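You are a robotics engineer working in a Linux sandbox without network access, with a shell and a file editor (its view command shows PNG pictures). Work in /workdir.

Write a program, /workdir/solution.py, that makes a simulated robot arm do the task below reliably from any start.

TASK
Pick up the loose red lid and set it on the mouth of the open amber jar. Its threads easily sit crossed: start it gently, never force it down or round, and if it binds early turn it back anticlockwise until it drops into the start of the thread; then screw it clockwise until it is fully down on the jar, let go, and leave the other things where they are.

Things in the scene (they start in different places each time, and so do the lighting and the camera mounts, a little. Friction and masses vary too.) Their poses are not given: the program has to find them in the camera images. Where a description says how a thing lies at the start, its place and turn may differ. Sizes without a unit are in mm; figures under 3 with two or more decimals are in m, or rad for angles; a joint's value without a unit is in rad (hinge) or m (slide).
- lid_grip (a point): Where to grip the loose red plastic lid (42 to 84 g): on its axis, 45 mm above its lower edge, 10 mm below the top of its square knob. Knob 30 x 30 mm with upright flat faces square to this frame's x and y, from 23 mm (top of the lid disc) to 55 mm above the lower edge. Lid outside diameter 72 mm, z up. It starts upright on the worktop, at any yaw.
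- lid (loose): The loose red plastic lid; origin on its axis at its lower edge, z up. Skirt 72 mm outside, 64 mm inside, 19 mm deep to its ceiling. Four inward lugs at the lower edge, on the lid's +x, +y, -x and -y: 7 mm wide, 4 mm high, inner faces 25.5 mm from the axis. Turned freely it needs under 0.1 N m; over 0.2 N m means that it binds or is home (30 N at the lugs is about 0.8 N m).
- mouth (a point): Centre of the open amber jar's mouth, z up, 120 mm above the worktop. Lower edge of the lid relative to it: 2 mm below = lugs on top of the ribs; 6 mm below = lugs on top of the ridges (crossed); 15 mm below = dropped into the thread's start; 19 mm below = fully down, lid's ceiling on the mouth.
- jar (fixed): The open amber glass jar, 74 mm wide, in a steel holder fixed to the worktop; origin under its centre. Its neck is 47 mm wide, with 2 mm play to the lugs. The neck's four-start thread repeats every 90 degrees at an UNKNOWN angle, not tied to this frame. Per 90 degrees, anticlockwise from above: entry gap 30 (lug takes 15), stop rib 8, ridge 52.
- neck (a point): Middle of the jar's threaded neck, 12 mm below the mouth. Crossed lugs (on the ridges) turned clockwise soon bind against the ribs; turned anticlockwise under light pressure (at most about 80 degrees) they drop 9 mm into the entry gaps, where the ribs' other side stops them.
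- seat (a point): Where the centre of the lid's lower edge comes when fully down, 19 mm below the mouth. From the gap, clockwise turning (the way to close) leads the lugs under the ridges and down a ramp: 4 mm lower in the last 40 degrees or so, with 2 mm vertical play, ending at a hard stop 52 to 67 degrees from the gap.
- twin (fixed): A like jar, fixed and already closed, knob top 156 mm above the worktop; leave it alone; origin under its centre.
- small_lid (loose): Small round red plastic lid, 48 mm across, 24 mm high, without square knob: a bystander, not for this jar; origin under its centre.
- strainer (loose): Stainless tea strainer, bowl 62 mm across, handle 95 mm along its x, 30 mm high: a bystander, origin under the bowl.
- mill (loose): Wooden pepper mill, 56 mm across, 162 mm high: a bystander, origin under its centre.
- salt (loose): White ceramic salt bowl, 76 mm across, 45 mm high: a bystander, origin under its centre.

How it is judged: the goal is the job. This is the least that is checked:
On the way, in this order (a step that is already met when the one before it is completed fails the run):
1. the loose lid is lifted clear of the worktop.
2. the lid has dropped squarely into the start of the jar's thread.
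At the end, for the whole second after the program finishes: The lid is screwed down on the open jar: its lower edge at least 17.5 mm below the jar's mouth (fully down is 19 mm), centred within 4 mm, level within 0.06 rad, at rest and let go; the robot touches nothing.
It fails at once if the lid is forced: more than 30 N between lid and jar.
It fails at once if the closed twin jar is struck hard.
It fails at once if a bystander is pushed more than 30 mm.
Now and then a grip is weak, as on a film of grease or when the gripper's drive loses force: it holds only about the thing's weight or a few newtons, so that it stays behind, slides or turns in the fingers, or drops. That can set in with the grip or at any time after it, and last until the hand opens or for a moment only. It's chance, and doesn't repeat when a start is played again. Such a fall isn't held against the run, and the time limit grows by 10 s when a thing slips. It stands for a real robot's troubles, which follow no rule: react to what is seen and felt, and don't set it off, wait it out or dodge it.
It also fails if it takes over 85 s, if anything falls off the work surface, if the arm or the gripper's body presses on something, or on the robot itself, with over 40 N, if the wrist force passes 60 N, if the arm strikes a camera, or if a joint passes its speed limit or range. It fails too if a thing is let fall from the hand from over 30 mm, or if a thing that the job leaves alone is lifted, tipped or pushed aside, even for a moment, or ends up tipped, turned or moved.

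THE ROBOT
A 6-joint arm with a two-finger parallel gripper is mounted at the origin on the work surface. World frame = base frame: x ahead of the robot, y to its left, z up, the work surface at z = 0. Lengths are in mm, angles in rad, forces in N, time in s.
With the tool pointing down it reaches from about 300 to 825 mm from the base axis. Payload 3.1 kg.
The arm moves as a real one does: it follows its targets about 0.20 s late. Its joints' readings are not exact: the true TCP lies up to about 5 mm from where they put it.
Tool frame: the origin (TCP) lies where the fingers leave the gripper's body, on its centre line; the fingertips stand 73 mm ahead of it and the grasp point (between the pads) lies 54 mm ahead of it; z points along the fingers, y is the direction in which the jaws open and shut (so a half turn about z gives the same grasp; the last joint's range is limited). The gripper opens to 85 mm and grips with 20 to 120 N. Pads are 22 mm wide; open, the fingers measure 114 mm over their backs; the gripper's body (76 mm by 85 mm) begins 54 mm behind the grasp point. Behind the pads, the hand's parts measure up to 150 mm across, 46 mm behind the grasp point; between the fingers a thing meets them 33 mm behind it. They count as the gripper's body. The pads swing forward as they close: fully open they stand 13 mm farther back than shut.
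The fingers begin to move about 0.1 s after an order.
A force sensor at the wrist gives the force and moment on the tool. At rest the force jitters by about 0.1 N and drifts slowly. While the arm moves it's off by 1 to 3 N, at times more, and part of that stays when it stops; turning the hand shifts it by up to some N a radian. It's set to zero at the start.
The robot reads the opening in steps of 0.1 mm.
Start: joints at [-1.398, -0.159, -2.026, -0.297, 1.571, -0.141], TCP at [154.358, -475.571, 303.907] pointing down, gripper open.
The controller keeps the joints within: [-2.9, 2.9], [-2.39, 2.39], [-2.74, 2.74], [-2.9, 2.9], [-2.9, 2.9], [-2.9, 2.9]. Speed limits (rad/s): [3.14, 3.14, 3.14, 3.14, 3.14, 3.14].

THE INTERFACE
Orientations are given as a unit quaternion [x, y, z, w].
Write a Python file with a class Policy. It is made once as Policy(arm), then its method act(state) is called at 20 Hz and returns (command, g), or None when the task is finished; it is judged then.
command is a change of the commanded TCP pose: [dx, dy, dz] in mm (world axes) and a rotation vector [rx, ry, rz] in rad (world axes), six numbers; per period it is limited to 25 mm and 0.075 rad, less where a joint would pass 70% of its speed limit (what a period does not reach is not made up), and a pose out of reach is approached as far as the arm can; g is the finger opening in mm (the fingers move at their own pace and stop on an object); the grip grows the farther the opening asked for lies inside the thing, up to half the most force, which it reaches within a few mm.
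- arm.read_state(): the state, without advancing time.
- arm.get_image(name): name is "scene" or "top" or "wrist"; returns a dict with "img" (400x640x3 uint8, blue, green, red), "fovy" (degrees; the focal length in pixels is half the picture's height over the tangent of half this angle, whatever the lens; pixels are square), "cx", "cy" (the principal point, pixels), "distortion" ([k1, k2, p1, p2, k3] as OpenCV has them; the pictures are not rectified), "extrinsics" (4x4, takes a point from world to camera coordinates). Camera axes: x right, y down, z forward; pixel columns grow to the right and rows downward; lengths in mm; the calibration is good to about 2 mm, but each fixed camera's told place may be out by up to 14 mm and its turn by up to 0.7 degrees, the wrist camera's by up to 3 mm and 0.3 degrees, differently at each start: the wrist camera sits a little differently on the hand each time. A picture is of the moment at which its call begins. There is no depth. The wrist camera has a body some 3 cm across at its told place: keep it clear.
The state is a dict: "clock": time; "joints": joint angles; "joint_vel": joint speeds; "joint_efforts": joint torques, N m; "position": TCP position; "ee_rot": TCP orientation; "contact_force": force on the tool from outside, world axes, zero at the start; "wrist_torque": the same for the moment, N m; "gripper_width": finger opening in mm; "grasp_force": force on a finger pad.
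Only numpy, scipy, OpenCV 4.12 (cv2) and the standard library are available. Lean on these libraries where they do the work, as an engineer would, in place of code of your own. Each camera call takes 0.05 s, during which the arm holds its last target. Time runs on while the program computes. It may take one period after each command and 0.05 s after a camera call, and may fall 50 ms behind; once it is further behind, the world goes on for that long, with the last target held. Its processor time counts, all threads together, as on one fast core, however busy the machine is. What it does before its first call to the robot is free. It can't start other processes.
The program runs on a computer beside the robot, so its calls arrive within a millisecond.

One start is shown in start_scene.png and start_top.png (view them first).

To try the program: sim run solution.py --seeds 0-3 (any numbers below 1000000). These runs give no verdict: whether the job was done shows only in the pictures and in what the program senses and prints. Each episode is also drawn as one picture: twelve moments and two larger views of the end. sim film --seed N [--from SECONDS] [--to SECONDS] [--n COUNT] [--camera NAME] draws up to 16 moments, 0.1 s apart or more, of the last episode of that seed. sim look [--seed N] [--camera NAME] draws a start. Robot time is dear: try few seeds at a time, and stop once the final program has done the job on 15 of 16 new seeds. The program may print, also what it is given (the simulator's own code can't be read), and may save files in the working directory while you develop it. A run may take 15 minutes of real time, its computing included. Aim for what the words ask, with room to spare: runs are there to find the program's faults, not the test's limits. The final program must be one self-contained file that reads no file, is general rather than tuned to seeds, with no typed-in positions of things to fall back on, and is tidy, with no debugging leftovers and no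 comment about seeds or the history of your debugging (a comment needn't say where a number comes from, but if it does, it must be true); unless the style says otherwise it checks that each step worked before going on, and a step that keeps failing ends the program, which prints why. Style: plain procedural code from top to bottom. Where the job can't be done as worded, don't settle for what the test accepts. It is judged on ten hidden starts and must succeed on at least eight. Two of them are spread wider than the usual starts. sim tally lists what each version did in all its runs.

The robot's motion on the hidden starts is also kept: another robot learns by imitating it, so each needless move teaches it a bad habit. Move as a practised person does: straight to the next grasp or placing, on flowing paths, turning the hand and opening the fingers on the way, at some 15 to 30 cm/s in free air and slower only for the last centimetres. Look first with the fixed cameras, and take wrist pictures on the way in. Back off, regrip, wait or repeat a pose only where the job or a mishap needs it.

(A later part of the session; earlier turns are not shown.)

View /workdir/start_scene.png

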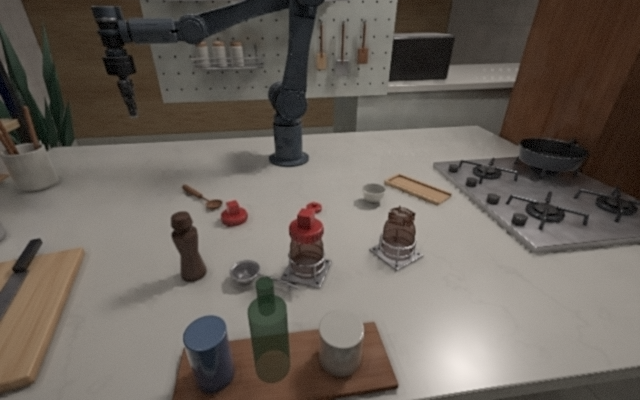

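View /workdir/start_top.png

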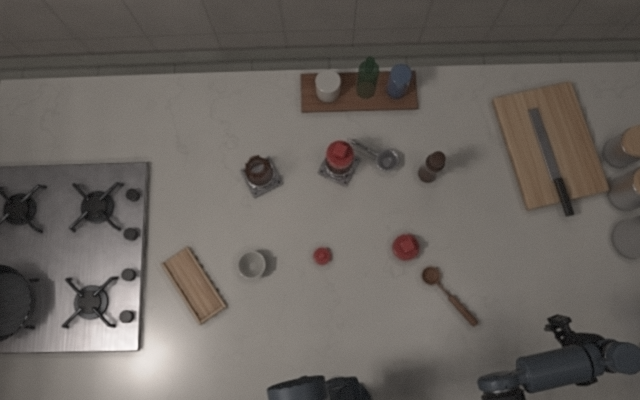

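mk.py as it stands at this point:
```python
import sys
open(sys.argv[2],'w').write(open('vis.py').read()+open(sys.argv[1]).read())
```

```bash
cd /workdir; cat > p3.py <<'E'
import pickle,os
from types import SimpleNamespace
def turn(yaw): return Rotation.from_euler('z',yaw)*Rotation.from_euler('x',np.pi)
def send(bot,step,spin):
    step=step*min(1,24.9/max(np.linalg.norm(step),1e-9));spin=np.clip(spin,-.0749,.0749)
    bot.pos=bot.pos+step;bot.yaw+=spin;bot.sent=bot.state['clock']
    return np.r_[step,0,0,spin],bot.grip
def steer(bot,goal,yaw,speed=280):
    dt=.05
    gap=goal-bot.pos;d=np.linalg.norm(gap)
    want=gap/max(d,1e-9)*min(speed,np.sqrt(2*500*d),d/dt)
    ch=want-bot.vel;bot.vel=bot.vel+ch*min(1,900*dt/max(np.linalg.norm(ch),1e-9))
    e=yaw-bot.yaw;w=np.sign(e)*min(1.2,np.sqrt(2*3*abs(e)),abs(e)/dt);bot.spin+=np.clip(w-bot.spin,-.3,.3)
    return send(bot,bot.vel*dt,bot.spin*dt)
def go(bot,goal,yaw,within=.01,speed=280,wait=0):
    while np.linalg.norm(goal-bot.pos)>within or (within<1 and abs(yaw-bot.yaw)>1e-3): yield steer(bot,goal,yaw,speed)
    for i in range(wait): yield steer(bot,goal,yaw,speed)
def hole0(s,xy,z=105):
    red,g=warmth(s)
    G=np.stack(np.meshgrid(np.arange(-70,71.),np.arange(-70,71.)),-1)
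    P=np.concatenate([G+xy,np.full(G.shape[:2]+(1,),z)],-1)
    w=red/(g+.05); w=np.clip(w/.2,0,1)
    v=sample(w,project(s,P))
    r=np.linalg.norm(G[40:101,40:101],axis=-1)
    T=(((r>20)&(r<30))/np.sum((r>20)&(r<30))-(r<18)/np.sum(r<18)).astype(np.float32)
    m=cv2.matchTemplate(v,T,cv2.TM_CCORR);_,q,_,at=cv2.minMaxLoc(m)
    return xy+np.array(at)-40,q
class Policy:
    def __init__(s,arm):
        s.arm=arm; s.bot=SimpleNamespace(pos=np.array([154.358,-475.571,303.907]),yaw=-1.257,vel=np.zeros(3),spin=0,grip=85);s.g=s.run(s.bot); s.log=[]; s.shots=[];s.tag=''
    def act(s,st):
        s.bot.state=st
        try:
            c=next(s.g); s.log.append((st,s.bot.pos.copy(),s.bot.yaw,s.tag)); return c
        except StopIteration:
            k=len([f for f in os.listdir('/workdir/data') if f.startswith('p3_')])
            pickle.dump((s.log,s.shots,s.info),open(f'/workdir/data/p3_{k}.pkl','wb'))
    def pic(s):
        st=s.arm.read_state();sh=snap(s.arm,'wrist');sh['st']=st;sh['tag']=s.tag;s.shots.append(sh);return sh
    def run(s,bot):
        top,side=snap(s.arm,'top'),snap(s.arm,'scene');s.pic()
        top.update(colour_maps(top));side.update(colour_maps(side))
        lid=max(candidates(top,side,'red',LID_OUTLINE),key=lambda f:2*f[0]+f[1])[2]
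        jar=max(candidates(top,side,'brown',JAR_OUTLINE,1),key=lambda f:2*f[0]+f[1])[2]
        bot.grip=50
        yield from go(bot,np.r_[lid,250],0.,5,wait=1)
        sh=s.pic();red,_=warmth(sh)
        x,q=fit_edges(sh,red,lambda x:lid_rim(sh,np.r_[x,0],34.3),lid,[30,30],(25,8,3),.04)
        y,c=knob_yaw(sh,np.r_[x,0]);y=(y+np.pi/4)%(np.pi/2)-np.pi/4
        yield from go(bot,np.r_[x,170],y)
        sh=s.pic();red,_=warmth(sh)
        x,q=fit_edges(sh,red,lambda x:lid_rim(sh,np.r_[x,0],34.3),x,[30,30],(8,3),.04)
        s.tag='grasp'
        yield from go(bot,np.r_[x,101.5],y,speed=120,wait=6)
        s.pic();bot.grip=20
        yield from go(bot,np.r_[x,101.5],y,wait=12)
        s.pic();zg=bot.state['position'][2];s.tag='lift'
        yield from go(bot,np.r_[x,285],y,40)
        s.pic()
        yaw=.6;R=turn(yaw);look=jar-R.apply([66,-25,0])[:2]
        s.tag='jar'
        yield from go(bot,np.r_[look,275],yaw)
        sh=s.pic();jar,q=hole0(sh,jar);look=jar-R.apply([66,-25,0])[:2]
        for o in ([0,-20],[-20,0],[0,20],[0,0]):
            yield from go(bot,np.r_[look+o,250],yaw,wait=5)
            sh=s.pic();j,q=hole0(sh,jar);print(j,q)
        red,g=warmth(sh);im=np.log(g+.05)-3*red
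        j,q=fit_edges(sh,im,lambda x:jar_hole(sh,np.r_[x[:2],115],x[2],x[2],20),np.r_[j,19],[30,30,2],(5,3),.1);print(j,q)
        j=j[:2]
        s.info=x,j,zg
        s.tag='hover'
        yield from go(bot,np.r_[j,zg+126],yaw,wait=12)
        s.pic();f0=bot.state['contact_force'];s.tag='down'
        while (bot.state['contact_force']-f0)[2]<4 and bot.pos[2]>zg+98: yield send(bot,np.array([0,0,-.3]),0)
        s.tag='hold'
        for i in range(20): yield send(bot,np.zeros(3),0)
        s.pic();s.tag='ccw'
        t0=bot.state['wrist_torque'][2]
        for i in range(100):
            f=bot.state['contact_force']-f0
            if abs(bot.state['wrist_torque'][2]-t0)>.2 or np.linalg.norm(f)>18: break
            yield send(bot,np.array([0,0,np.clip((f[2]-4)*.05,-.4,.4)]),.017)
        s.tag='stop'
        for i in range(20):
            f=bot.state['contact_force']-f0
            yield send(bot,np.array([0,0,np.clip((f[2]-4)*.05,-.4,.4)]),-.017*(i<4))
        s.pic();s.tag='cw'
        for i in range(100):
            f=bot.state['contact_force']-f0
            if bot.state['wrist_torque'][2]-t0>.2 or np.linalg.norm(f)>22: break
            yield send(bot,np.array([0,0,np.clip((f[2]-4)*.05,-.4,.4)]),-.017)
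        s.tag='end'
        for i in range(8): yield send(bot,np.zeros(3),.017*(i<3))
        s.pic();bot.grip=50
        for i in range(8): yield send(bot,np.zeros(3),0)
        s.pic()
        yield from go(bot,bot.pos+[0,0,50],bot.yaw,wait=4)
        s.pic()
E
python3 mk.py p3.py probe.py; sim run probe.py --seeds 0-0
cat > lg.py <<'E'
import pickle,cv2,numpy as np,sys
from scipy.spatial.transform import Rotation as R
np.set_printoptions(precision=2,suppress=True,linewidth=200,floatmode='fixed')
log,shots,info=pickle.load(open(f'data/p3_{sys.argv[1]}.pkl','rb'))
f0=[l for l in log if l[3]=='down'][0][0]
for i,(st,p,y,tag) in enumerate(log):
  if tag in ('','lift','jar','hover') or (i%2 and tag in ('ccw','cw','down')): continue
  m=R.from_quat(st['ee_rot']).as_matrix()
  b=st['position']+m[:,2]*info[2]
  print('%.2f %s'%(st['clock'],tag),'cmd %.2f'%(120-p[2]+info[2]),'d %.2f'%(120-b[2]),b[:2]-p[:2],'yaw %.1f %.1f'%(np.degrees(y),np.degrees(np.arctan2(m[1,0],m[0,0]))),st['contact_force']-f0['contact_force'],st['wrist_torque']-f0['wrist_torque'],'%.1f %.0f'%(st['gripper_width'],st['grasp_force']))
ims=[s['img'] for s in shots[2:]]; ims+=[ims[0]*0]*(-len(ims)%3)
cv2.imwrite('pics/z.png',np.vstack([np.hstack(ims[i:i+3]) for i in range(0,len(ims),3)]))
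E
python3 lg.py 0
```

View /workdir/pics/z.png

```text
seed 0: ran (25.75 s)
  peaks (forces smoothed over 0.04 s; joint_speed as a share of its limit): {'wrist_N': 10.01, 'joint_speed': 0.27}
  printed:
    [556.74283728 208.78064263] 0.9384019374847412
    [554.74283728 209.78064263] 0.9595470428466797
    [556.74283728 210.78064263] 0.9574803709983826
    [556.74283728 209.78064263] 0.9309908151626587
    [556.90999306 209.86706237  22.061235  ] 0.9861111111111112
seed 0 drawn, picture: /workdir/pics/film_21_0.png
1 run
2.80 grasp cmd 56.53 d 30.32 [ 5.92 -0.38] yaw 0.0 0.0 [ 1.20  3.83 -0.47] [ 0.12 -0.02 -0.05] 50.0 0
2.90 grasp cmd 62.53 d 40.93 [4.37 0.16] yaw 0.0 0.0 [0.99 3.56 0.32] [ 0.13 -0.02 -0.04] 50.0 0
2.95 grasp cmd 68.53 d 44.45 [3.83 0.23] yaw 0.0 0.0 [1.00 3.91 1.00] [ 0.14 -0.03 -0.05] 50.0 0
3.00 grasp cmd 74.53 d 48.17 [3.39 0.30] yaw 0.0 0.0 [0.44 3.09 1.30] [ 0.12 -0.03 -0.03] 50.0 0
3.05 grasp cmd 80.53 d 52.83 [2.80 0.44] yaw 0.0 0.0 [0.66 3.35 1.45] [ 0.13 -0.03 -0.03] 50.0 0
3.10 grasp cmd 86.53 d 58.20 [2.21 0.66] yaw 0.0 0.0 [1.05 4.47 0.96] [ 0.13 -0.03 -0.04] 50.0 0
3.15 grasp cmd 92.53 d 63.71 [1.90 0.74] yaw 0.0 0.0 [0.83 3.92 0.47] [ 0.13 -0.03 -0.05] 50.0 0
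3.20 grasp cmd 98.53 d 69.25 [1.85 0.71] yaw 0.0 0.0 [0.51 3.52 0.71] [ 0.13 -0.02 -0.04] 50.0 0
3.25 grasp cmd 104.53 d 74.99 [1.81 0.67] yaw 0.0 0.0 [0.80 3.62 0.96] [ 0.12 -0.02 -0.05] 50.0 0
3.30 grasp cmd 110.53 d 80.86 [1.76 0.64] yaw 0.0 0.0 [0.83 3.55 0.51] [ 0.14 -0.02 -0.04] 50.0 0
3.35 grasp cmd 115.55 d 86.77 [1.74 0.59] yaw 0.0 0.0 [0.51 3.12 0.81] [ 0.12 -0.02 -0.03] 50.0 0
3.40 grasp cmd 119.12 d 92.72 [1.77 0.54] yaw 0.0 0.0 [0.40 3.49 1.03] [ 0.13 -0.03 -0.04] 50.0 0
3.45 grasp cmd 120.64 d 98.66 [1.75 0.53] yaw 0.0 0.0 [0.52 3.80 1.12] [ 0.14 -0.02 -0.05] 50.0 0
3.50 grasp cmd 120.64 d 104.33 [1.66 0.58] yaw 0.0 0.0 [ 1.09  4.07 -0.02] [ 0.14 -0.03 -0.03] 50.0 0
3.55 grasp cmd 120.64 d 109.30 [1.49 0.64] yaw 0.0 0.0 [ 1.00  3.38 -0.18] [ 0.13 -0.02 -0.05] 50.0 0
3.60 grasp cmd 120.64 d 113.19 [1.25 0.77] yaw 0.0 0.0 [ 0.41  3.92 -0.35] [ 0.12 -0.02 -0.03] 50.0 0
3.65 grasp cmd 120.64 d 115.87 [1.06 0.88] yaw 0.0 0.0 [0.47 3.83 0.03] [ 0.14 -0.02 -0.03] 50.0 0
3.70 grasp cmd 120.64 d 117.49 [0.96 0.79] yaw 0.0 0.0 [0.65 3.68 0.51] [ 0.12 -0.02 -0.03] 50.0 0
3.75 grasp cmd 120.64 d 118.48 [0.92 0.72] yaw 0.0 0.0 [0.72 3.85 0.36] [ 0.14 -0.02 -0.05] 50.0 0
3.80 grasp cmd 120.64 d 119.12 [0.89 0.76] yaw 0.0 0.0 [0.82 3.80 0.67] [ 0.13 -0.04 -0.03] 50.0 0
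3.90 grasp cmd 120.64 d 119.80 [0.64 0.39] yaw 0.0 -0.0 [0.76 3.61 0.49] [ 0.13 -0.03 -0.05] 50.0 0
3.95 grasp cmd 120.64 d 119.99 [0.53 0.28] yaw 0.0 -0.0 [0.73 3.98 0.61] [ 0.13 -0.03 -0.04] 50.0 0
4.00 grasp cmd 120.64 d 120.13 [0.42 0.15] yaw 0.0 0.0 [0.56 3.96 0.60] [ 0.13 -0.03 -0.04] 44.1 0
4.05 grasp cmd 120.64 d 120.26 [0.32 0.09] yaw 0.0 0.0 [0.74 3.91 0.60] [ 0.13 -0.03 -0.03] 36.8 0
4.10 grasp cmd 120.64 d 120.19 [ 0.35 -0.13] yaw 0.0 -0.0 [-6.55  6.27 16.84] [ 0.71  0.91 -0.06] 29.4 26
4.15 grasp cmd 120.64 d 119.99 [ 0.56 -0.18] yaw 0.0 -0.0 [1.33 3.16 1.19] [ 0.10 -0.09 -0.04] 28.9 63
4.20 grasp cmd 120.64 d 120.00 [ 0.57 -0.23] yaw 0.0 -0.0 [0.82 3.84 2.10] [ 0.18 -0.01 -0.03] 28.9 63
4.25 grasp cmd 120.64 d 120.00 [ 0.56 -0.23] yaw 0.0 -0.0 [0.68 3.91 2.89] [ 0.23  0.03 -0.03] 28.9 63
4.30 grasp cmd 120.64 d 119.98 [ 0.57 -0.24] yaw 0.0 -0.0 [0.74 3.95 2.10] [ 0.20  0.03 -0.03] 28.9 63
4.35 grasp cmd 120.64 d 119.98 [ 0.57 -0.24] yaw 0.0 -0.0 [0.77 3.86 2.24] [ 0.20  0.02 -0.04] 28.9 63
4.40 grasp cmd 120.64 d 120.00 [ 0.56 -0.24] yaw 0.0 -0.0 [0.70 3.97 2.27] [ 0.20  0.01 -0.03] 28.9 63
11.10 down cmd -5.40 d -5.98 [-0.79  1.82] yaw 34.4 34.6 [-0.13 -0.19  0.00] [ 0.02 -0.00 -0.01] 28.9 63
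11.20 down cmd -4.80 d -5.91 [-0.43  1.13] yaw 34.4 34.5 [-0.27  0.10 -0.06] [-0.01  0.00  0.00] 28.9 63
11.30 down cmd -4.20 d -5.77 [-0.01  0.63] yaw 34.4 34.4 [-0.25 -0.17  0.13] [-0.01  0.00 -0.00] 28.9 63
11.40 down cmd -3.60 d -5.59 [0.42 0.35] yaw 34.4 34.4 [-0.10 -0.42  0.07] [-0.05 -0.00 -0.00] 28.9 63
11.50 down cmd -3.00 d -5.41 [0.78 0.38] yaw 34.4 34.4 [-0.17  0.02 -0.23] [-0.02 -0.00  0.00] 28.9 63
11.60 down cmd -2.40 d -5.21 [1.13 0.37] yaw 34.4 34.4 [-0.20  0.06  0.08] [ 0.01  0.01 -0.00] 28.9 63
11.70 down cmd -1.80 d -5.02 [1.49 0.41] yaw 34.4 34.4 [-0.15 -0.06  0.08] [ 0.00  0.00 -0.01] 28.9 63
11.80 down cmd -1.20 d -4.83 [1.82 0.50] yaw 34.4 34.4 [-0.01  0.05  0.14] [-0.00 -0.00  0.01] 28.9 63
11.90 down cmd -0.60 d -4.03 [1.62 0.46] yaw 34.4 34.4 [ 0.27 -0.07  0.17] [-0.00 -0.01 -0.01] 28.9 63
12.00 down cmd 0.00 d -2.44 [0.86 0.25] yaw 34.4 34.4 [ 0.05 -0.15 -0.09] [-0.00 -0.00  0.01] 28.9 63
12.10 down cmd 0.60 d -1.45 [0.53 0.16] yaw 34.4 34.4 [-0.01 -0.03  0.02] [ 0.00  0.00 -0.01] 28.9 63
12.20 down cmd 1.20 d -0.59 [0.31 0.11] yaw 34.4 34.4 [ 0.07 -0.09  0.29] [ 0.00 -0.00  0.01] 28.9 63
12.30 down cmd 1.80 d 0.16 [0.18 0.09] yaw 34.4 34.4 [-0.15  0.16  0.08] [ 0.01 -0.00  0.01] 28.9 63
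12.40 down cmd 2.40 d 0.84 [0.10 0.07] yaw 34.4 34.4 [-0.24  0.17  0.14] [ 0.00  0.00 -0.01] 28.9 63
12.50 down cmd 3.00 d 1.51 [0.05 0.06] yaw 34.4 34.4 [0.06 0.21 0.22] [-0.00  0.01  0.01] 28.9 63
12.60 down cmd 3.60 d 2.13 [0.03 0.06] yaw 34.4 34.4 [0.18 0.23 0.30] [ 0.01 -0.00 -0.00] 28.9 63
12.70 down cmd 4.20 d 2.54 [0.16 0.08] yaw 34.4 34.4 [ 0.13 -0.00  0.54] [-0.00 -0.02 -0.01] 28.9 63
12.80 down cmd 4.80 d 2.60 [0.49 0.17] yaw 34.4 34.4 [-0.50  0.07  3.34] [-0.01  0.15 -0.01] 28.9 63
12.85 hold cmd 4.80 d 2.61 [0.66 0.22] yaw 34.4 34.4 [-0.68 -0.08  4.43] [-0.01  0.19 -0.01] 28.9 63
12.90 hold cmd 4.80 d 2.61 [0.83 0.26] yaw 34.4 34.4 [-0.80 -0.11  5.70] [-0.03  0.24  0.00] 28.9 63
12.95 hold cmd 4.80 d 2.65 [0.97 0.30] yaw 34.4 34.4 [-1.05 -0.32  7.03] [-0.05  0.31 -0.01] 28.9 64
13.00 hold cmd 4.80 d 2.65 [1.08 0.34] yaw 34.4 34.4 [-1.02 -0.37  7.53] [-0.03  0.34 -0.00] 28.9 64
13.05 hold cmd 4.80 d 2.65 [1.17 0.35] yaw 34.4 34.4 [-1.07 -0.34  7.81] [-0.05  0.35 -0.01] 28.9 64
13.10 hold cmd 4.80 d 2.66 [1.21 0.37] yaw 34.4 34.4 [-1.14 -0.25  7.90] [-0.04  0.39  0.00] 28.9 64
13.15 hold cmd 4.80 d 2.66 [1.24 0.37] yaw 34.4 34.4 [-1.05 -0.34  8.08] [-0.05  0.38 -0.00] 28.9 64
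13.20 hold cmd 4.80 d 2.66 [1.25 0.38] yaw 34.4 34.4 [-1.11 -0.28  8.11] [-0.06  0.37  0.01] 28.9 64
13.25 hold cmd 4.80 d 2.66 [1.26 0.39] yaw 34.4 34.4 [-1.27 -0.35  8.19] [-0.06  0.40 -0.00] 28.9 64
13.30 hold cmd 4.80 d 2.66 [1.28 0.40] yaw 34.4 34.4 [-1.17 -0.39  8.02] [-0.05  0.39 -0.01] 28.9 64
13.35 hold cmd 4.80 d 2.66 [1.28 0.39] yaw 34.4 34.4 [-1.23 -0.38  8.23] [-0.06  0.41 -0.01] 28.9 64
13.40 hold cmd 4.80 d 2.66 [1.29 0.39] yaw 34.4 34.4 [-1.32 -0.37  8.20] [-0.06  0.41 -0.00] 28.9 64
13.45 hold cmd 4.80 d 2.67 [1.28 0.40] yaw 34.4 34.4 [-1.36 -0.34  8.24] [-0.06  0.41  0.01] 28.9 64
13.50 hold cmd 4.80 d 2.66 [1.28 0.40] yaw 34.4 34.4 [-1.29 -0.39  8.19] [-0.06  0.40 -0.00] 28.9 64
13.55 hold cmd 4.80 d 2.68 [1.28 0.38] yaw 34.4 34.4 [-1.33 -0.38  8.20] [-0.07  0.41 -0.00] 28.9 64
13.60 hold cmd 4.80 d 2.67 [1.28 0.39] yaw 34.4 34.4 [-1.40 -0.40  8.23] [-0.06  0.42 -0.01] 28.9 64
13.65 hold cmd 4.80 d 2.66 [1.28 0.39] yaw 34.4 34.4 [-1.33 -0.29  8.20] [-0.07  0.41 -0.00] 28.9 64
13.70 hold cmd 4.80 d 2.66 [1.28 0.40] yaw 34.4 34.4 [-1.29 -0.36  8.20] [-0.05  0.41  0.00] 28.9 64
13.75 hold cmd 4.80 d 2.66 [1.28 0.40] yaw 34.4 34.4 [-1.42 -0.38  8.23] [-0.06  0.42 -0.02] 28.9 64
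13.80 hold cmd 4.80 d 2.67 [1.28 0.39] yaw 34.4 34.4 [-1.39 -0.40  8.21] [-0.05  0.42 -0.00] 28.9 64
13.95 ccw cmd 4.38 d 2.67 [1.28 0.40] yaw 36.3 34.4 [-1.39 -0.33  8.22] [-0.05  0.41  0.00] 28.9 64
14.05 ccw cmd 3.99 d 2.64 [1.33 0.41] yaw 38.3 34.6 [-0.22  0.19  7.48] [ 0.02  0.16 -0.02] 28.9 64
14.15 ccw cmd 3.63 d 2.65 [1.31 0.46] yaw 40.2 35.8 [-0.14  0.32  7.44] [-0.00  0.12 -0.02] 28.9 64
14.25 ccw cmd 3.29 d 2.66 [1.29 0.48] yaw 42.2 37.4 [ 0.03 -0.34  7.35] [ 0.01  0.13 -0.02] 28.9 64
14.35 ccw cmd 2.96 d 2.67 [1.29 0.48] yaw 44.1 39.3 [ 0.07 -0.46  7.21] [-0.02  0.11 -0.03] 28.9 64
14.45 ccw cmd 2.67 d 2.70 [1.27 0.44] yaw 46.1 41.2 [ 0.03 -0.73  6.72] [-0.07  0.05 -0.02] 28.9 64
14.55 ccw cmd 2.42 d 2.76 [1.26 0.39] yaw 48.0 43.1 [ 0.17 -1.00  6.10] [-0.08 -0.04 -0.01] 28.9 64
14.65 ccw cmd 2.27 d 2.86 [1.25 0.18] yaw 50.0 45.0 [ 0.10 -1.55  5.36] [-0.09 -0.12 -0.02] 28.9 63
14.75 ccw cmd 2.22 d 3.01 [1.16 0.16] yaw 51.9 47.0 [ 0.27 -1.66  4.23] [-0.11 -0.10 -0.01] 28.9 63
14.85 ccw cmd 2.48 d 3.92 [0.37 0.41] yaw 53.9 48.9 [ 0.94 -1.15 -0.36] [ 0.02 -0.20  0.05] 28.9 63
14.95 ccw cmd 2.88 d 3.87 [0.21 0.66] yaw 55.8 50.9 [ 0.32 -2.14  0.34] [-0.07 -0.02  0.02] 28.9 63
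15.05 ccw cmd 3.26 d 3.89 [0.20 0.67] yaw 57.8 52.8 [ 0.41 -2.38  0.68] [-0.08 -0.02  0.01] 28.9 63
15.15 ccw cmd 3.64 d 4.02 [0.12 0.65] yaw 59.7 54.8 [ 0.24 -2.02 -0.03] [-0.07 -0.02  0.02] 28.9 63
15.25 ccw cmd 4.03 d 4.05 [0.10 0.67] yaw 61.7 56.7 [ 0.80 -2.23 -0.11] [-0.09 -0.03  0.02] 28.9 63
15.35 ccw cmd 4.43 d 3.97 [0.13 0.70] yaw 63.6 58.7 [ 0.95 -2.79 -0.15] [-0.09 -0.02  0.02] 28.9 63
15.45 ccw cmd 4.79 d 3.91 [0.17 0.71] yaw 65.5 60.6 [ 1.17 -2.47  0.48] [-0.09 -0.03  0.01] 28.9 63
15.55 ccw cmd 5.17 d 4.54 [-0.23  0.63] yaw 67.5 62.6 [ 1.23 -3.20  0.03] [-0.08 -0.10  0.02] 28.9 63
15.65 ccw cmd 5.55 d 5.19 [-0.56  0.97] yaw 69.4 64.5 [ 2.67 -3.18  0.12] [-0.01 -0.28  0.02] 28.9 63
15.75 ccw cmd 5.93 d 5.77 [-0.81  1.37] yaw 71.4 66.5 [ 2.04 -3.29  0.11] [-0.07 -0.12  0.02] 28.9 63
15.85 ccw cmd 6.31 d 6.17 [-0.82  1.36] yaw 73.3 68.4 [ 1.70 -3.35  0.16] [-0.10 -0.09  0.02] 28.9 63
15.95 ccw cmd 6.69 d 6.48 [-0.77  1.32] yaw 75.3 70.4 [ 1.76 -3.45  0.40] [-0.13 -0.06  0.03] 28.9 63
16.05 ccw cmd 6.94 d 6.53 [-0.54  1.32] yaw 77.2 72.3 [ 1.76 -4.27  1.65] [-0.18 -0.07  0.03] 28.9 63
16.15 ccw cmd 7.12 d 6.56 [-0.33  1.35] yaw 79.2 74.3 [ 2.07 -4.08  2.17] [-0.19 -0.05  0.02] 28.9 63
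16.25 ccw cmd 7.24 d 6.57 [-0.16  1.41] yaw 81.1 76.2 [ 2.11 -4.39  3.15] [-0.16 -0.00  0.02] 28.9 63
16.35 ccw cmd 7.30 d 6.56 [-0.03  1.46] yaw 83.1 78.1 [ 2.12 -4.51  3.62] [-0.17  0.02  0.03] 28.9 63
16.45 ccw cmd 7.31 d 6.56 [0.07 1.48] yaw 85.0 80.1 [ 1.98 -4.59  3.89] [-0.16  0.02  0.01] 28.9 63
16.55 ccw cmd 7.31 d 6.56 [0.12 1.50] yaw 87.0 82.0 [ 2.33 -4.38  3.97] [-0.17  0.01  0.02] 28.9 63
16.65 ccw cmd 7.30 d 6.56 [0.15 1.51] yaw 88.9 84.0 [ 2.64 -4.67  4.16] [-0.15  0.00  0.02] 28.9 63
16.75 ccw cmd 7.28 d 6.56 [0.15 1.52] yaw 90.9 85.9 [ 2.73 -4.68  4.17] [-0.16  0.01  0.02] 28.9 63
16.85 ccw cmd 7.26 d 6.57 [0.14 1.51] yaw 92.8 87.9 [ 3.19 -5.00  4.28] [-0.18  0.00  0.03] 28.9 63
16.95 ccw cmd 7.27 d 6.58 [0.14 1.51] yaw 94.8 89.8 [ 3.33 -5.35  3.86] [-0.19 -0.02  0.02] 28.9 63
17.05 ccw cmd 7.27 d 6.59 [0.13 1.49] yaw 96.7 91.8 [ 3.75 -5.40  4.06] [-0.20 -0.07  0.02] 28.9 63
17.15 ccw cmd 7.27 d 6.61 [0.13 1.50] yaw 98.7 93.7 [ 3.58 -5.06  3.91] [-0.20 -0.09  0.01] 28.9 63
17.25 ccw cmd 7.35 d 6.67 [0.09 1.46] yaw 100.6 95.7 [ 3.76 -5.56  3.22] [-0.23 -0.12  0.02] 28.9 63
17.35 ccw cmd 7.52 d 6.77 [0.07 1.32] yaw 102.6 97.6 [ 4.07 -5.65  1.98] [-0.25 -0.17  0.03] 28.9 63
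17.45 ccw cmd 7.79 d 6.91 [0.04 1.06] yaw 104.5 99.6 [ 4.18 -5.83  0.85] [-0.24 -0.17  0.03] 28.9 63
17.55 ccw cmd 8.17 d 7.83 [-0.43  0.96] yaw 106.5 101.5 [ 4.51 -5.15 -0.48] [-0.20 -0.15  0.03] 28.9 63
17.65 ccw cmd 8.60 d 8.62 [-0.83  0.83] yaw 108.4 103.5 [ 4.90 -5.39 -0.05] [-0.20 -0.17  0.02] 28.9 63
17.75 ccw cmd 8.99 d 8.96 [-0.80  0.82] yaw 110.4 105.4 [ 4.93 -5.77  0.14] [-0.20 -0.18  0.02] 28.9 63
17.85 ccw cmd 9.36 d 9.31 [-0.76  0.82] yaw 112.3 107.4 [ 5.48 -5.54  0.02] [-0.20 -0.19  0.04] 28.9 63
17.95 ccw cmd 9.73 d 9.60 [-0.68  0.93] yaw 114.2 109.3 [ 6.48 -4.76  0.45] [-0.08 -0.43  0.01] 28.9 63
18.05 ccw cmd 10.10 d 9.54 [-0.53  1.92] yaw 116.2 111.2 [ 7.70 -4.44  0.42] [ 0.12 -0.67 -0.03] 28.9 63
18.15 stop cmd 10.54 d 9.33 [0.06 1.98] yaw 116.2 112.9 [10.30 -3.90 -0.63] [ 0.22 -1.26 -0.28] 28.9 63
18.20 stop cmd 10.70 d 9.33 [0.18 1.96] yaw 115.2 113.7 [ 8.57 -3.87  0.74] [ 0.33 -0.87 -0.92] 28.9 64
18.25 stop cmd 10.80 d 9.36 [0.21 1.97] yaw 114.2 114.4 [ 6.79 -3.54  2.16] [ 0.35 -0.48 -1.49] 28.9 65
18.30 stop cmd 10.81 d 9.38 [0.24 1.95] yaw 113.3 114.7 [ 6.95 -2.94  3.80] [ 0.46 -0.37 -1.75] 28.9 66
18.35 stop cmd 10.78 d 9.39 [0.26 1.94] yaw 113.3 114.8 [ 6.37 -3.36  4.56] [ 0.39 -0.32 -1.72] 28.9 66
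18.40 stop cmd 10.71 d 9.46 [0.30 1.88] yaw 113.3 114.8 [ 6.49 -2.44  5.38] [ 0.59 -0.28 -1.70] 28.9 66
18.45 stop cmd 10.63 d 9.49 [0.33 1.84] yaw 113.3 114.5 [ 6.58 -2.39  5.61] [ 0.64 -0.34 -1.32] 28.9 65
18.50 stop cmd 10.57 d 9.57 [0.28 1.89] yaw 113.3 114.2 [ 7.91 -2.93  5.13] [ 0.51 -0.66 -1.09] 28.9 64
18.55 stop cmd 10.53 d 9.65 [0.22 1.93] yaw 113.3 114.0 [ 9.05 -2.85  4.80] [ 0.45 -0.92 -0.92] 28.9 64
18.60 stop cmd 10.51 d 9.74 [0.22 1.87] yaw 113.3 113.8 [ 9.37 -2.27  4.39] [ 0.64 -1.00 -0.76] 28.9 64
18.65 stop cmd 10.55 d 9.84 [0.17 1.87] yaw 113.3 113.7 [10.50 -1.81  3.26] [ 0.70 -1.26 -0.69] 28.9 64
18.70 stop cmd 10.58 d 9.89 [0.16 1.85] yaw 113.3 113.6 [10.68 -1.71  3.34] [ 0.75 -1.25 -0.64] 28.9 64
18.75 stop cmd 10.61 d 9.90 [0.16 1.86] yaw 113.3 113.6 [10.59 -1.82  3.34] [ 0.74 -1.26 -0.60] 28.9 63
18.80 stop cmd 10.65 d 9.92 [0.16 1.84] yaw 113.3 113.5 [10.63 -1.77  3.21] [ 0.73 -1.27 -0.60] 28.9 63
18.85 stop cmd 10.68 d 9.93 [0.16 1.85] yaw 113.3 113.5 [10.58 -1.84  3.39] [ 0.72 -1.25 -0.58] 28.9 63
18.90 stop cmd 10.71 d 9.93 [0.16 1.85] yaw 113.3 113.5 [10.53 -1.91  3.45] [ 0.71 -1.25 -0.58] 28.9 63
18.95 stop cmd 10.73 d 9.93 [0.16 1.84] yaw 113.3 113.5 [10.45 -1.91  3.61] [ 0.71 -1.22 -0.56] 28.9 63
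19.00 stop cmd 10.75 d 9.95 [0.15 1.84] yaw 113.3 113.5 [10.51 -2.09  3.57] [ 0.70 -1.26 -0.56] 28.9 63
19.05 stop cmd 10.78 d 10.01 [0.14 1.84] yaw 113.3 113.5 [10.82 -1.90  3.41] [ 0.72 -1.28 -0.57] 28.9 63
19.10 stop cmd 10.80 d 10.02 [0.14 1.85] yaw 113.3 113.5 [10.76 -1.90  3.56] [ 0.70 -1.26 -0.59] 28.9 63
19.15 cw cmd 10.83 d 10.03 [0.14 1.84] yaw 112.3 113.5 [10.82 -1.88  3.47] [ 0.73 -1.28 -0.56] 28.9 63
19.30 cw cmd 10.90 d 10.10 [0.13 1.83] yaw 110.4 113.4 [10.90 -1.85  2.98] [ 0.72 -1.36 -0.46] 28.9 63
19.40 cw cmd 11.19 d 10.55 [-0.06  1.74] yaw 108.4 112.6 [10.89 -2.71  0.80] [ 0.59 -1.34 -0.14] 28.9 63
19.50 cw cmd 11.46 d 11.30 [-0.49  1.35] yaw 106.5 111.1 [10.01 -3.02  1.13] [ 0.44 -1.15 -0.09] 28.9 63
19.60 cw cmd 11.81 d 12.19 [-1.01  0.98] yaw 104.5 109.4 [ 8.30 -3.95  0.44] [ 0.18 -0.77 -0.04] 28.9 63
19.70 cw cmd 12.17 d 12.98 [-1.40  0.73] yaw 102.6 107.5 [ 8.06 -4.63  0.11] [ 0.09 -0.80  0.05] 28.9 63
19.80 cw cmd 12.52 d 13.25 [-1.38  0.77] yaw 100.6 105.6 [ 7.33 -4.10  0.42] [ 0.13 -0.74  0.06] 28.9 63
19.90 cw cmd 12.89 d 13.56 [-1.37  0.84] yaw 98.7 103.7 [ 6.88 -4.03  0.50] [ 0.21 -0.74  0.04] 28.9 63
20.00 cw cmd 13.25 d 13.89 [-1.37  0.91] yaw 96.7 101.8 [ 7.39 -3.28  0.33] [ 0.31 -0.74  0.05] 28.9 63
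20.10 cw cmd 13.62 d 14.19 [-1.34  0.97] yaw 94.8 99.8 [ 7.29 -3.30  0.35] [ 0.39 -0.76  0.05] 28.9 63
20.20 cw cmd 13.96 d 14.51 [-1.31  1.02] yaw 92.8 97.9 [ 6.94 -2.76  0.62] [ 0.45 -0.77  0.06] 28.9 63
20.30 cw cmd 14.31 d 14.81 [-1.26  1.04] yaw 90.9 95.9 [ 7.05 -2.29  0.54] [ 0.47 -0.82  0.06] 28.9 63
20.40 cw cmd 14.66 d 15.09 [-1.19  1.04] yaw 88.9 94.0 [ 6.95 -2.35  0.63] [ 0.46 -0.83  0.06] 28.9 63
20.50 cw cmd 15.02 d 15.43 [-1.17  1.03] yaw 87.0 92.0 [ 6.66 -2.53  0.41] [ 0.46 -0.86  0.06] 28.9 63
20.60 cw cmd 15.20 d 15.49 [-1.04  0.95] yaw 85.0 90.1 [ 5.14 -3.64  2.82] [ 0.23 -0.42  0.06] 28.9 63
20.70 cw cmd 15.22 d 15.52 [-0.90  0.84] yaw 83.1 88.1 [ 3.80 -4.63  4.01] [ 0.02 -0.20  0.03] 28.9 63
20.80 cw cmd 15.13 d 15.56 [-0.85  0.83] yaw 81.1 86.2 [ 2.69 -5.06  5.13] [-0.06 -0.05  0.05] 28.9 63
20.90 cw cmd 15.03 d 15.57 [-0.82  0.83] yaw 79.2 84.2 [ 2.63 -4.80  4.67] [-0.06 -0.04  0.04] 28.9 63
21.00 cw cmd 14.94 d 15.63 [-0.86  0.83] yaw 77.2 82.3 [ 2.09 -4.76  4.79] [-0.06 -0.03  0.04] 28.9 63
21.10 cw cmd 14.89 d 15.71 [-0.93  0.83] yaw 75.3 80.3 [ 2.24 -4.36  4.45] [-0.05  0.03  0.04] 28.9 63
21.20 cw cmd 14.87 d 15.78 [-0.97  0.82] yaw 73.3 78.4 [ 1.91 -4.36  4.19] [-0.05  0.02  0.04] 28.9 63
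21.30 cw cmd 15.02 d 15.95 [-1.06  0.81] yaw 71.4 76.4 [ 2.87 -2.95  1.88] [ 0.08 -0.27  0.03] 28.9 63
21.40 cw cmd 15.30 d 16.06 [-1.17  0.96] yaw 69.4 74.5 [ 3.70 -1.62  0.77] [ 0.33 -0.44  0.04] 28.9 63
21.50 cw cmd 15.67 d 16.11 [-1.21  1.08] yaw 67.5 72.5 [ 4.38 -0.88  0.21] [ 0.52 -0.65  0.06] 28.9 63
21.60 cw cmd 16.02 d 16.41 [-1.18  1.14] yaw 65.5 70.6 [5.34 0.07 0.41] [ 0.63 -0.86  0.06] 28.9 63
21.70 cw cmd 16.38 d 16.58 [-0.99  1.10] yaw 63.6 68.6 [ 4.59 -0.75  0.41] [ 0.52 -0.78  0.05] 28.9 63
21.80 cw cmd 16.73 d 16.84 [-0.92  1.08] yaw 61.7 66.7 [ 5.24 -0.29  0.61] [ 0.54 -0.92  0.06] 28.9 63
21.90 cw cmd 17.05 d 17.18 [-0.88  1.08] yaw 59.7 64.7 [ 5.40 -0.16  0.70] [ 0.55 -1.00  0.05] 28.9 63
22.00 cw cmd 17.38 d 17.48 [-0.84  1.05] yaw 57.8 62.8 [5.35 0.11 0.81] [ 0.53 -1.03  0.05] 28.9 63
22.10 cw cmd 17.70 d 17.77 [-0.80  1.05] yaw 55.8 60.8 [ 5.45 -0.27  0.95] [ 0.52 -1.04  0.07] 28.9 63
22.20 cw cmd 18.07 d 18.09 [-0.79  1.04] yaw 53.9 58.9 [5.32 0.23 0.28] [ 0.52 -1.05  0.04] 28.9 63
22.30 cw cmd 18.40 d 18.41 [-0.79  1.03] yaw 51.9 56.9 [5.16 0.48 0.73] [ 0.49 -1.00  0.04] 28.9 63
22.40 cw cmd 18.70 d 18.73 [-0.80  1.02] yaw 50.0 55.0 [4.31 0.39 1.17] [ 0.48 -0.91  0.02] 28.9 63
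22.50 cw cmd 18.94 d 19.01 [-0.79  1.00] yaw 48.0 53.0 [3.85 0.10 1.72] [ 0.43 -0.82  0.03] 28.9 63
22.60 cw cmd 19.16 d 19.29 [-0.79  0.95] yaw 46.1 51.1 [3.11 0.09 2.14] [ 0.36 -0.74  0.02] 28.9 63
22.70 cw cmd 19.38 d 19.44 [-0.71  1.07] yaw 44.1 49.6 [4.48 1.17 1.65] [ 0.54 -0.96  0.14] 28.9 63
22.75 end cmd 19.38 d 19.40 [-0.53  1.24] yaw 45.1 48.6 [6.20 2.31 0.60] [ 0.78 -1.37  0.20] 28.9 63
22.80 end cmd 19.38 d 19.36 [-0.33  1.38] yaw 46.1 47.7 [ 7.92  3.43 -0.58] [ 1.02 -1.74  0.28] 28.9 63
22.85 end cmd 19.38 d 19.27 [-0.09  1.38] yaw 47.0 47.0 [ 9.42  3.54 -0.62] [ 1.02 -2.02  0.36] 28.9 63
22.90 end cmd 19.38 d 19.19 [0.07 1.36] yaw 47.0 46.7 [ 9.48  3.25 -0.27] [ 0.97 -2.08  0.37] 28.9 63
22.95 end cmd 19.38 d 19.19 [0.11 1.36] yaw 47.0 46.7 [9.00 3.15 0.07] [ 0.95 -2.00  0.36] 28.9 63
23.00 end cmd 19.38 d 19.20 [0.11 1.36] yaw 47.0 46.7 [8.44 2.91 0.37] [ 0.89 -1.91  0.31] 28.9 63
23.05 end cmd 19.38 d 19.21 [0.08 1.36] yaw 47.0 47.0 [7.42 2.49 1.09] [ 0.83 -1.69  0.26] 28.9 63
23.10 end cmd 19.38 d 19.24 [0.05 1.35] yaw 47.0 47.2 [6.75 2.55 1.24] [ 0.79 -1.52  0.22] 28.9 63
23.15 end cmd 19.38 d 19.25 [0.03 1.35] yaw 47.0 47.3 [6.43 2.35 1.34] [ 0.75 -1.43  0.20] 28.9 63
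23.25 end cmd 19.38 d 19.31 [-0.02  1.35] yaw 47.0 47.5 [6.02 2.29 1.11] [ 0.75 -1.32  0.20] 28.9 63
23.30 end cmd 19.38 d 19.32 [-0.03  1.34] yaw 47.0 47.5 [5.92 2.27 1.15] [ 0.74 -1.30  0.20] 28.9 63
23.35 end cmd 19.38 d 20.17 [-0.61  0.54] yaw 47.0 47.5 [ 0.26 -1.35  1.02] [-0.05 -0.00  0.01] 34.7 0
23.40 end cmd 19.38 d 21.01 [-1.08  0.11] yaw 47.0 47.5 [-0.02 -1.67  0.33] [-0.07  0.01  0.01] 42.1 0
23.45 end cmd 19.38 d 20.70 [-0.85  0.03] yaw 47.0 47.4 [ 0.13 -1.33  1.21] [-0.05 -0.01  0.01] 49.0 0
23.50 end cmd 19.38 d 20.84 [-0.86 -0.15] yaw 47.0 47.4 [ 0.24 -1.08  0.65] [-0.04 -0.01  0.02] 49.9 0
23.55 end cmd 19.38 d 20.90 [-0.85 -0.27] yaw 47.0 47.4 [ 0.39 -1.29  0.63] [-0.06 -0.00  0.02] 50.0 0
23.60 end cmd 17.13 d 20.69 [-0.71 -0.32] yaw 47.0 47.3 [ 0.56 -1.33  1.11] [-0.05 -0.03  0.00] 50.0 0
23.70 end cmd 12.63 d 20.75 [-0.70 -0.43] yaw 47.0 47.2 [ 0.11 -1.38  1.08] [-0.05 -0.03  0.00] 50.0 0
23.75 end cmd 5.88 d 20.82 [-0.73 -0.47] yaw 47.0 47.2 [ 0.11 -1.27  0.80] [-0.05 -0.01  0.01] 50.0 0
23.80 end cmd -3.12 d 21.05 [-1.07 -0.58] yaw 47.0 47.2 [ 0.91 -1.10  1.24] [-0.04 -0.04  0.01] 50.0 0
23.85 end cmd -11.42 d 21.87 [-2.90 -1.08] yaw 47.0 47.1 [ 0.31 -1.19 -0.07] [-0.05 -0.00  0.01] 50.0 0
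23.90 end cmd -18.35 d 20.18 [-4.21 -1.40] yaw 47.0 47.1 [ 0.11 -1.28 -1.39] [-0.04  0.01  0.02] 50.0 0
23.95 end cmd -23.89 d 13.91 [-3.44 -1.21] yaw 47.0 47.1 [ 1.21 -1.79 -0.25] [-0.04 -0.02  0.01] 50.0 0
24.00 end cmd -27.99 d 5.87 [-2.15 -0.87] yaw 47.0 47.1 [ 0.13 -1.46  1.17] [-0.04 -0.04  0.01] 50.0 0
24.05 end cmd -30.56 d -1.45 [-1.57 -0.74] yaw 47.0 47.1 [-0.24 -0.68  0.69] [-0.04 -0.04  0.01] 50.0 0
24.10 end cmd -30.87 d -7.90 [-1.39 -0.68] yaw 47.0 47.1 [ 0.23 -0.76  0.91] [-0.03 -0.02  0.01] 50.0 0
24.15 end cmd -30.62 d -13.60 [-1.26 -0.65] yaw 47.0 47.1 [ 0.04 -1.08  1.25] [-0.04 -0.02  0.01] 50.0 0
24.20 end cmd -30.62 d -18.43 [-1.09 -0.61] yaw 47.0 47.1 [ 0.27 -1.29  1.09] [-0.04 -0.01  0.01] 50.0 0
24.25 end cmd -30.62 d -22.33 [-0.79 -0.53] yaw 47.0 47.1 [ 0.74 -1.16  1.30] [-0.04 -0.02  0.02] 50.0 0
24.30 end cmd -30.62 d -24.95 [-0.63 -0.50] yaw 47.0 47.1 [ 0.50 -1.35  0.94] [-0.06 -0.01 -0.00] 50.0 0
24.35 end cmd -30.62 d -26.54 [-0.60 -0.48] yaw 47.0 47.1 [ 0.27 -1.40  1.16] [-0.05 -0.02  0.02] 50.0 0
```

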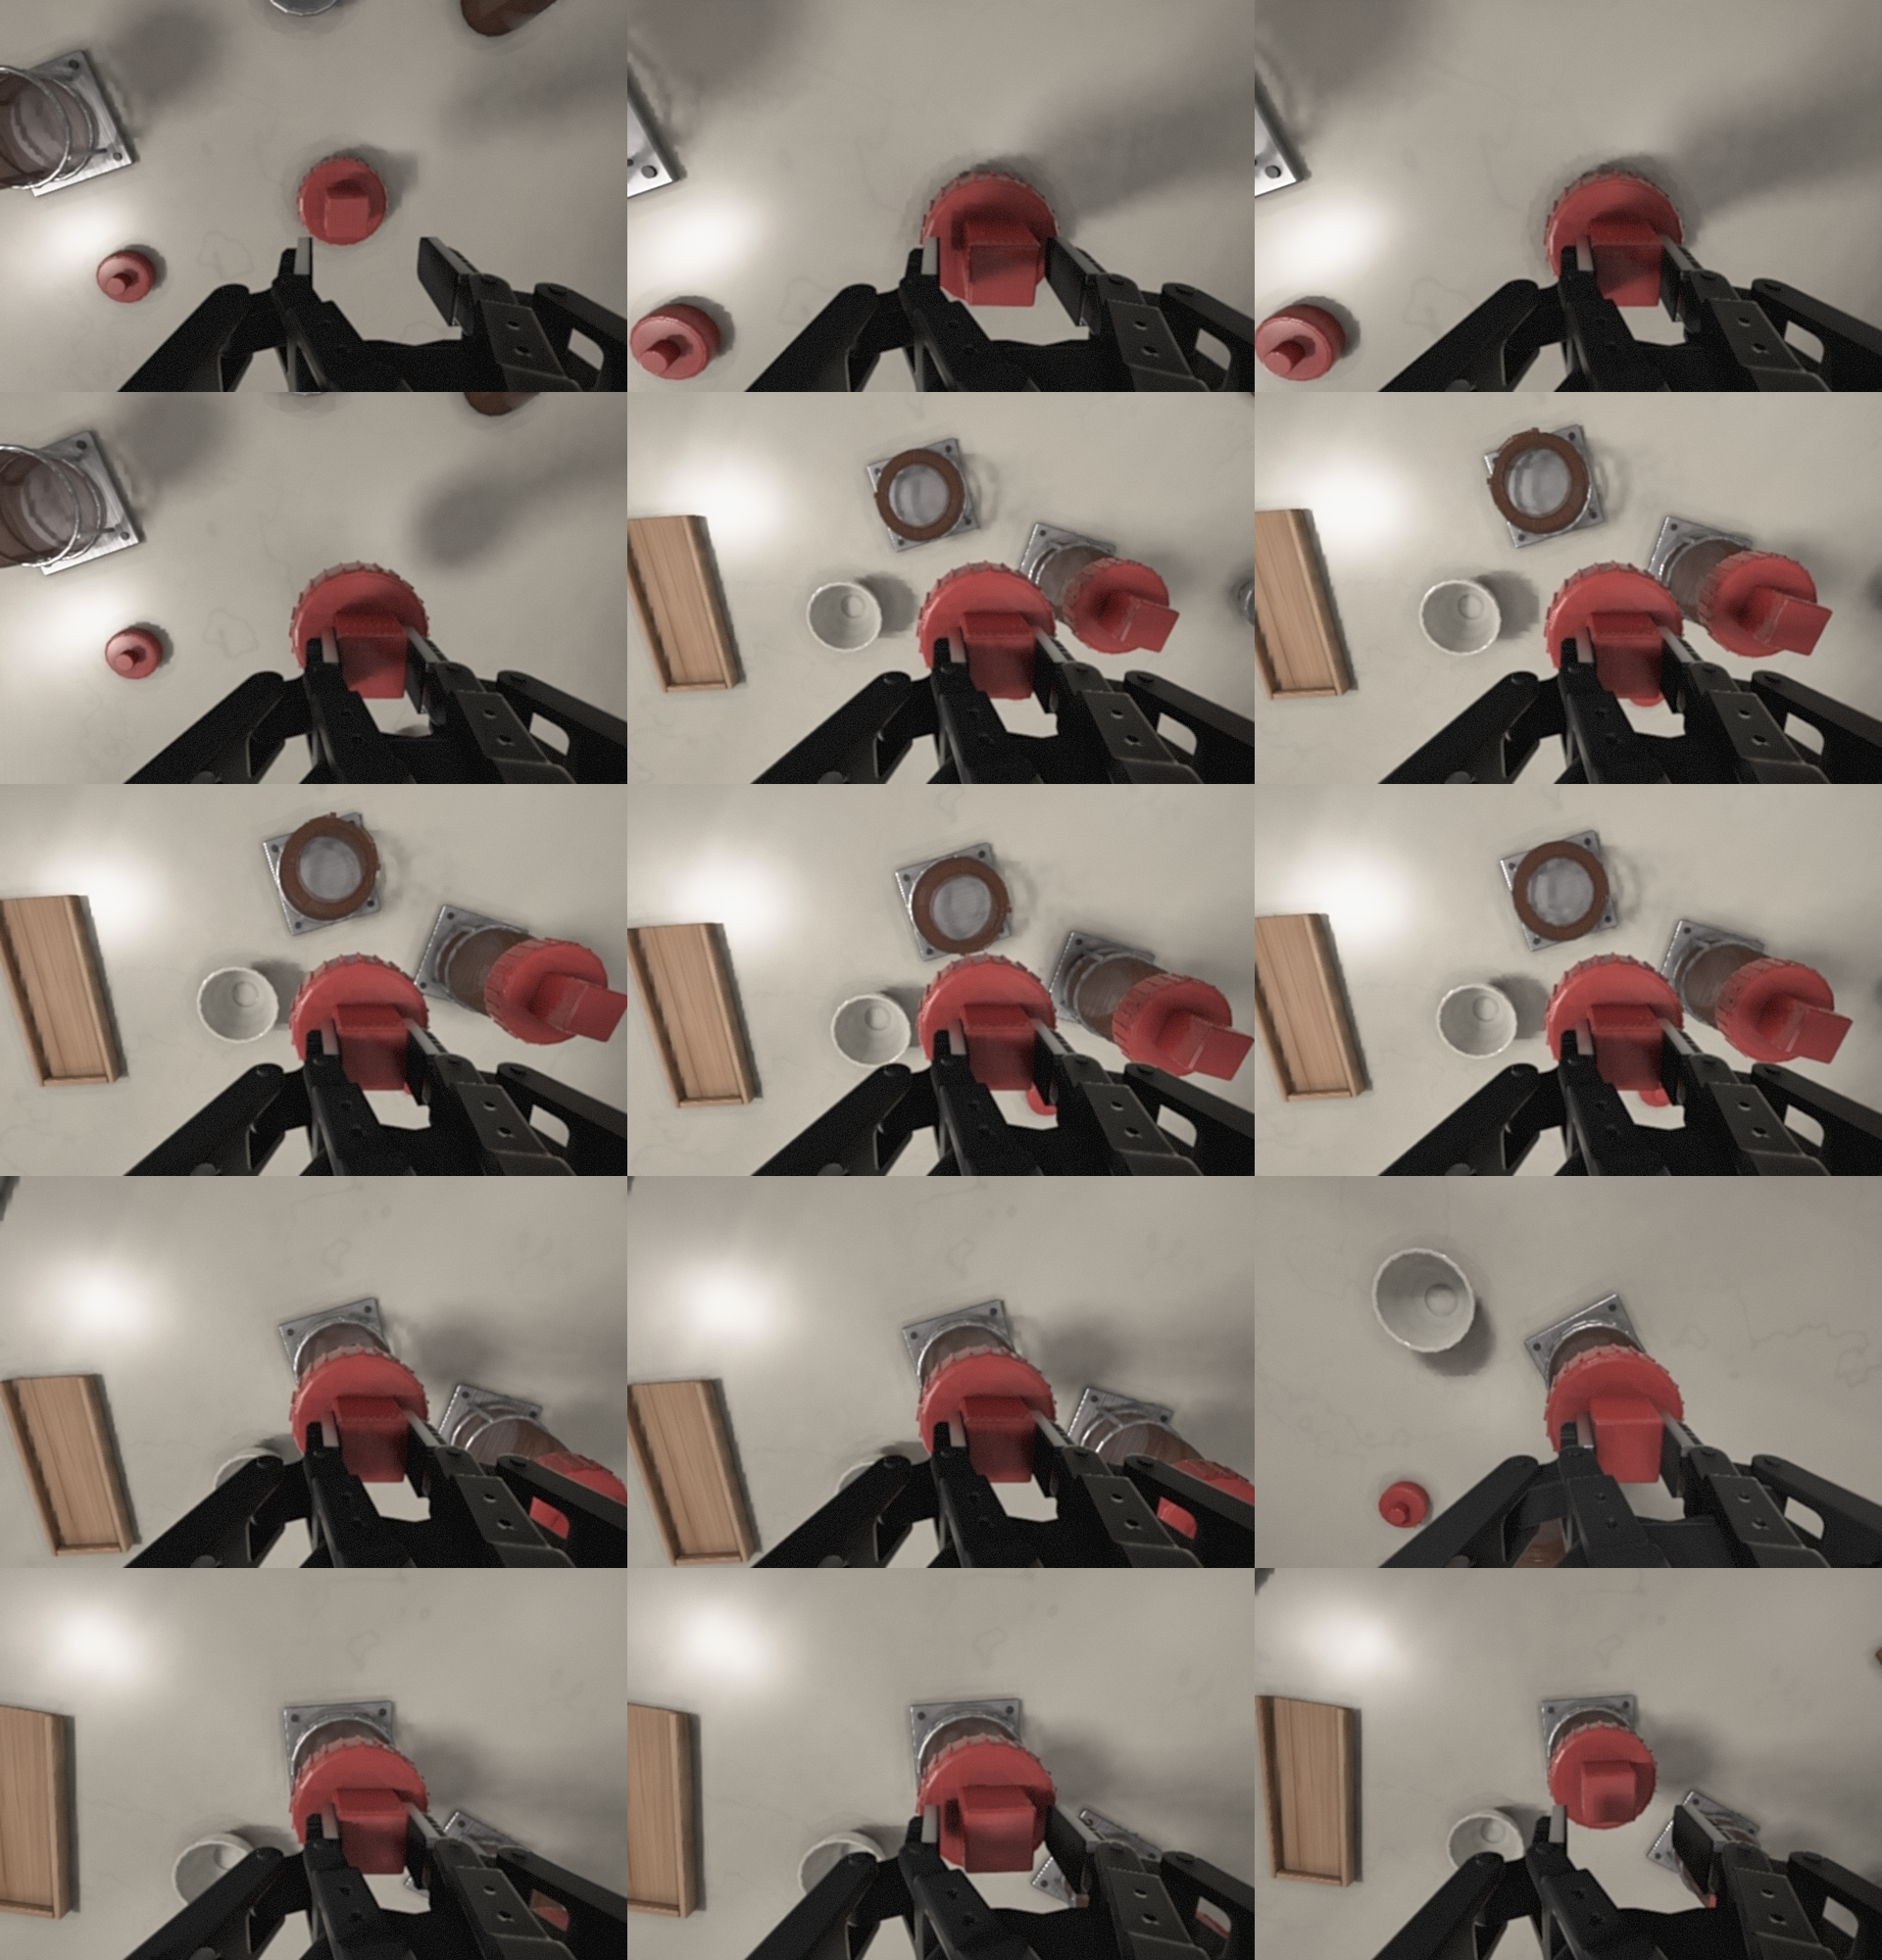

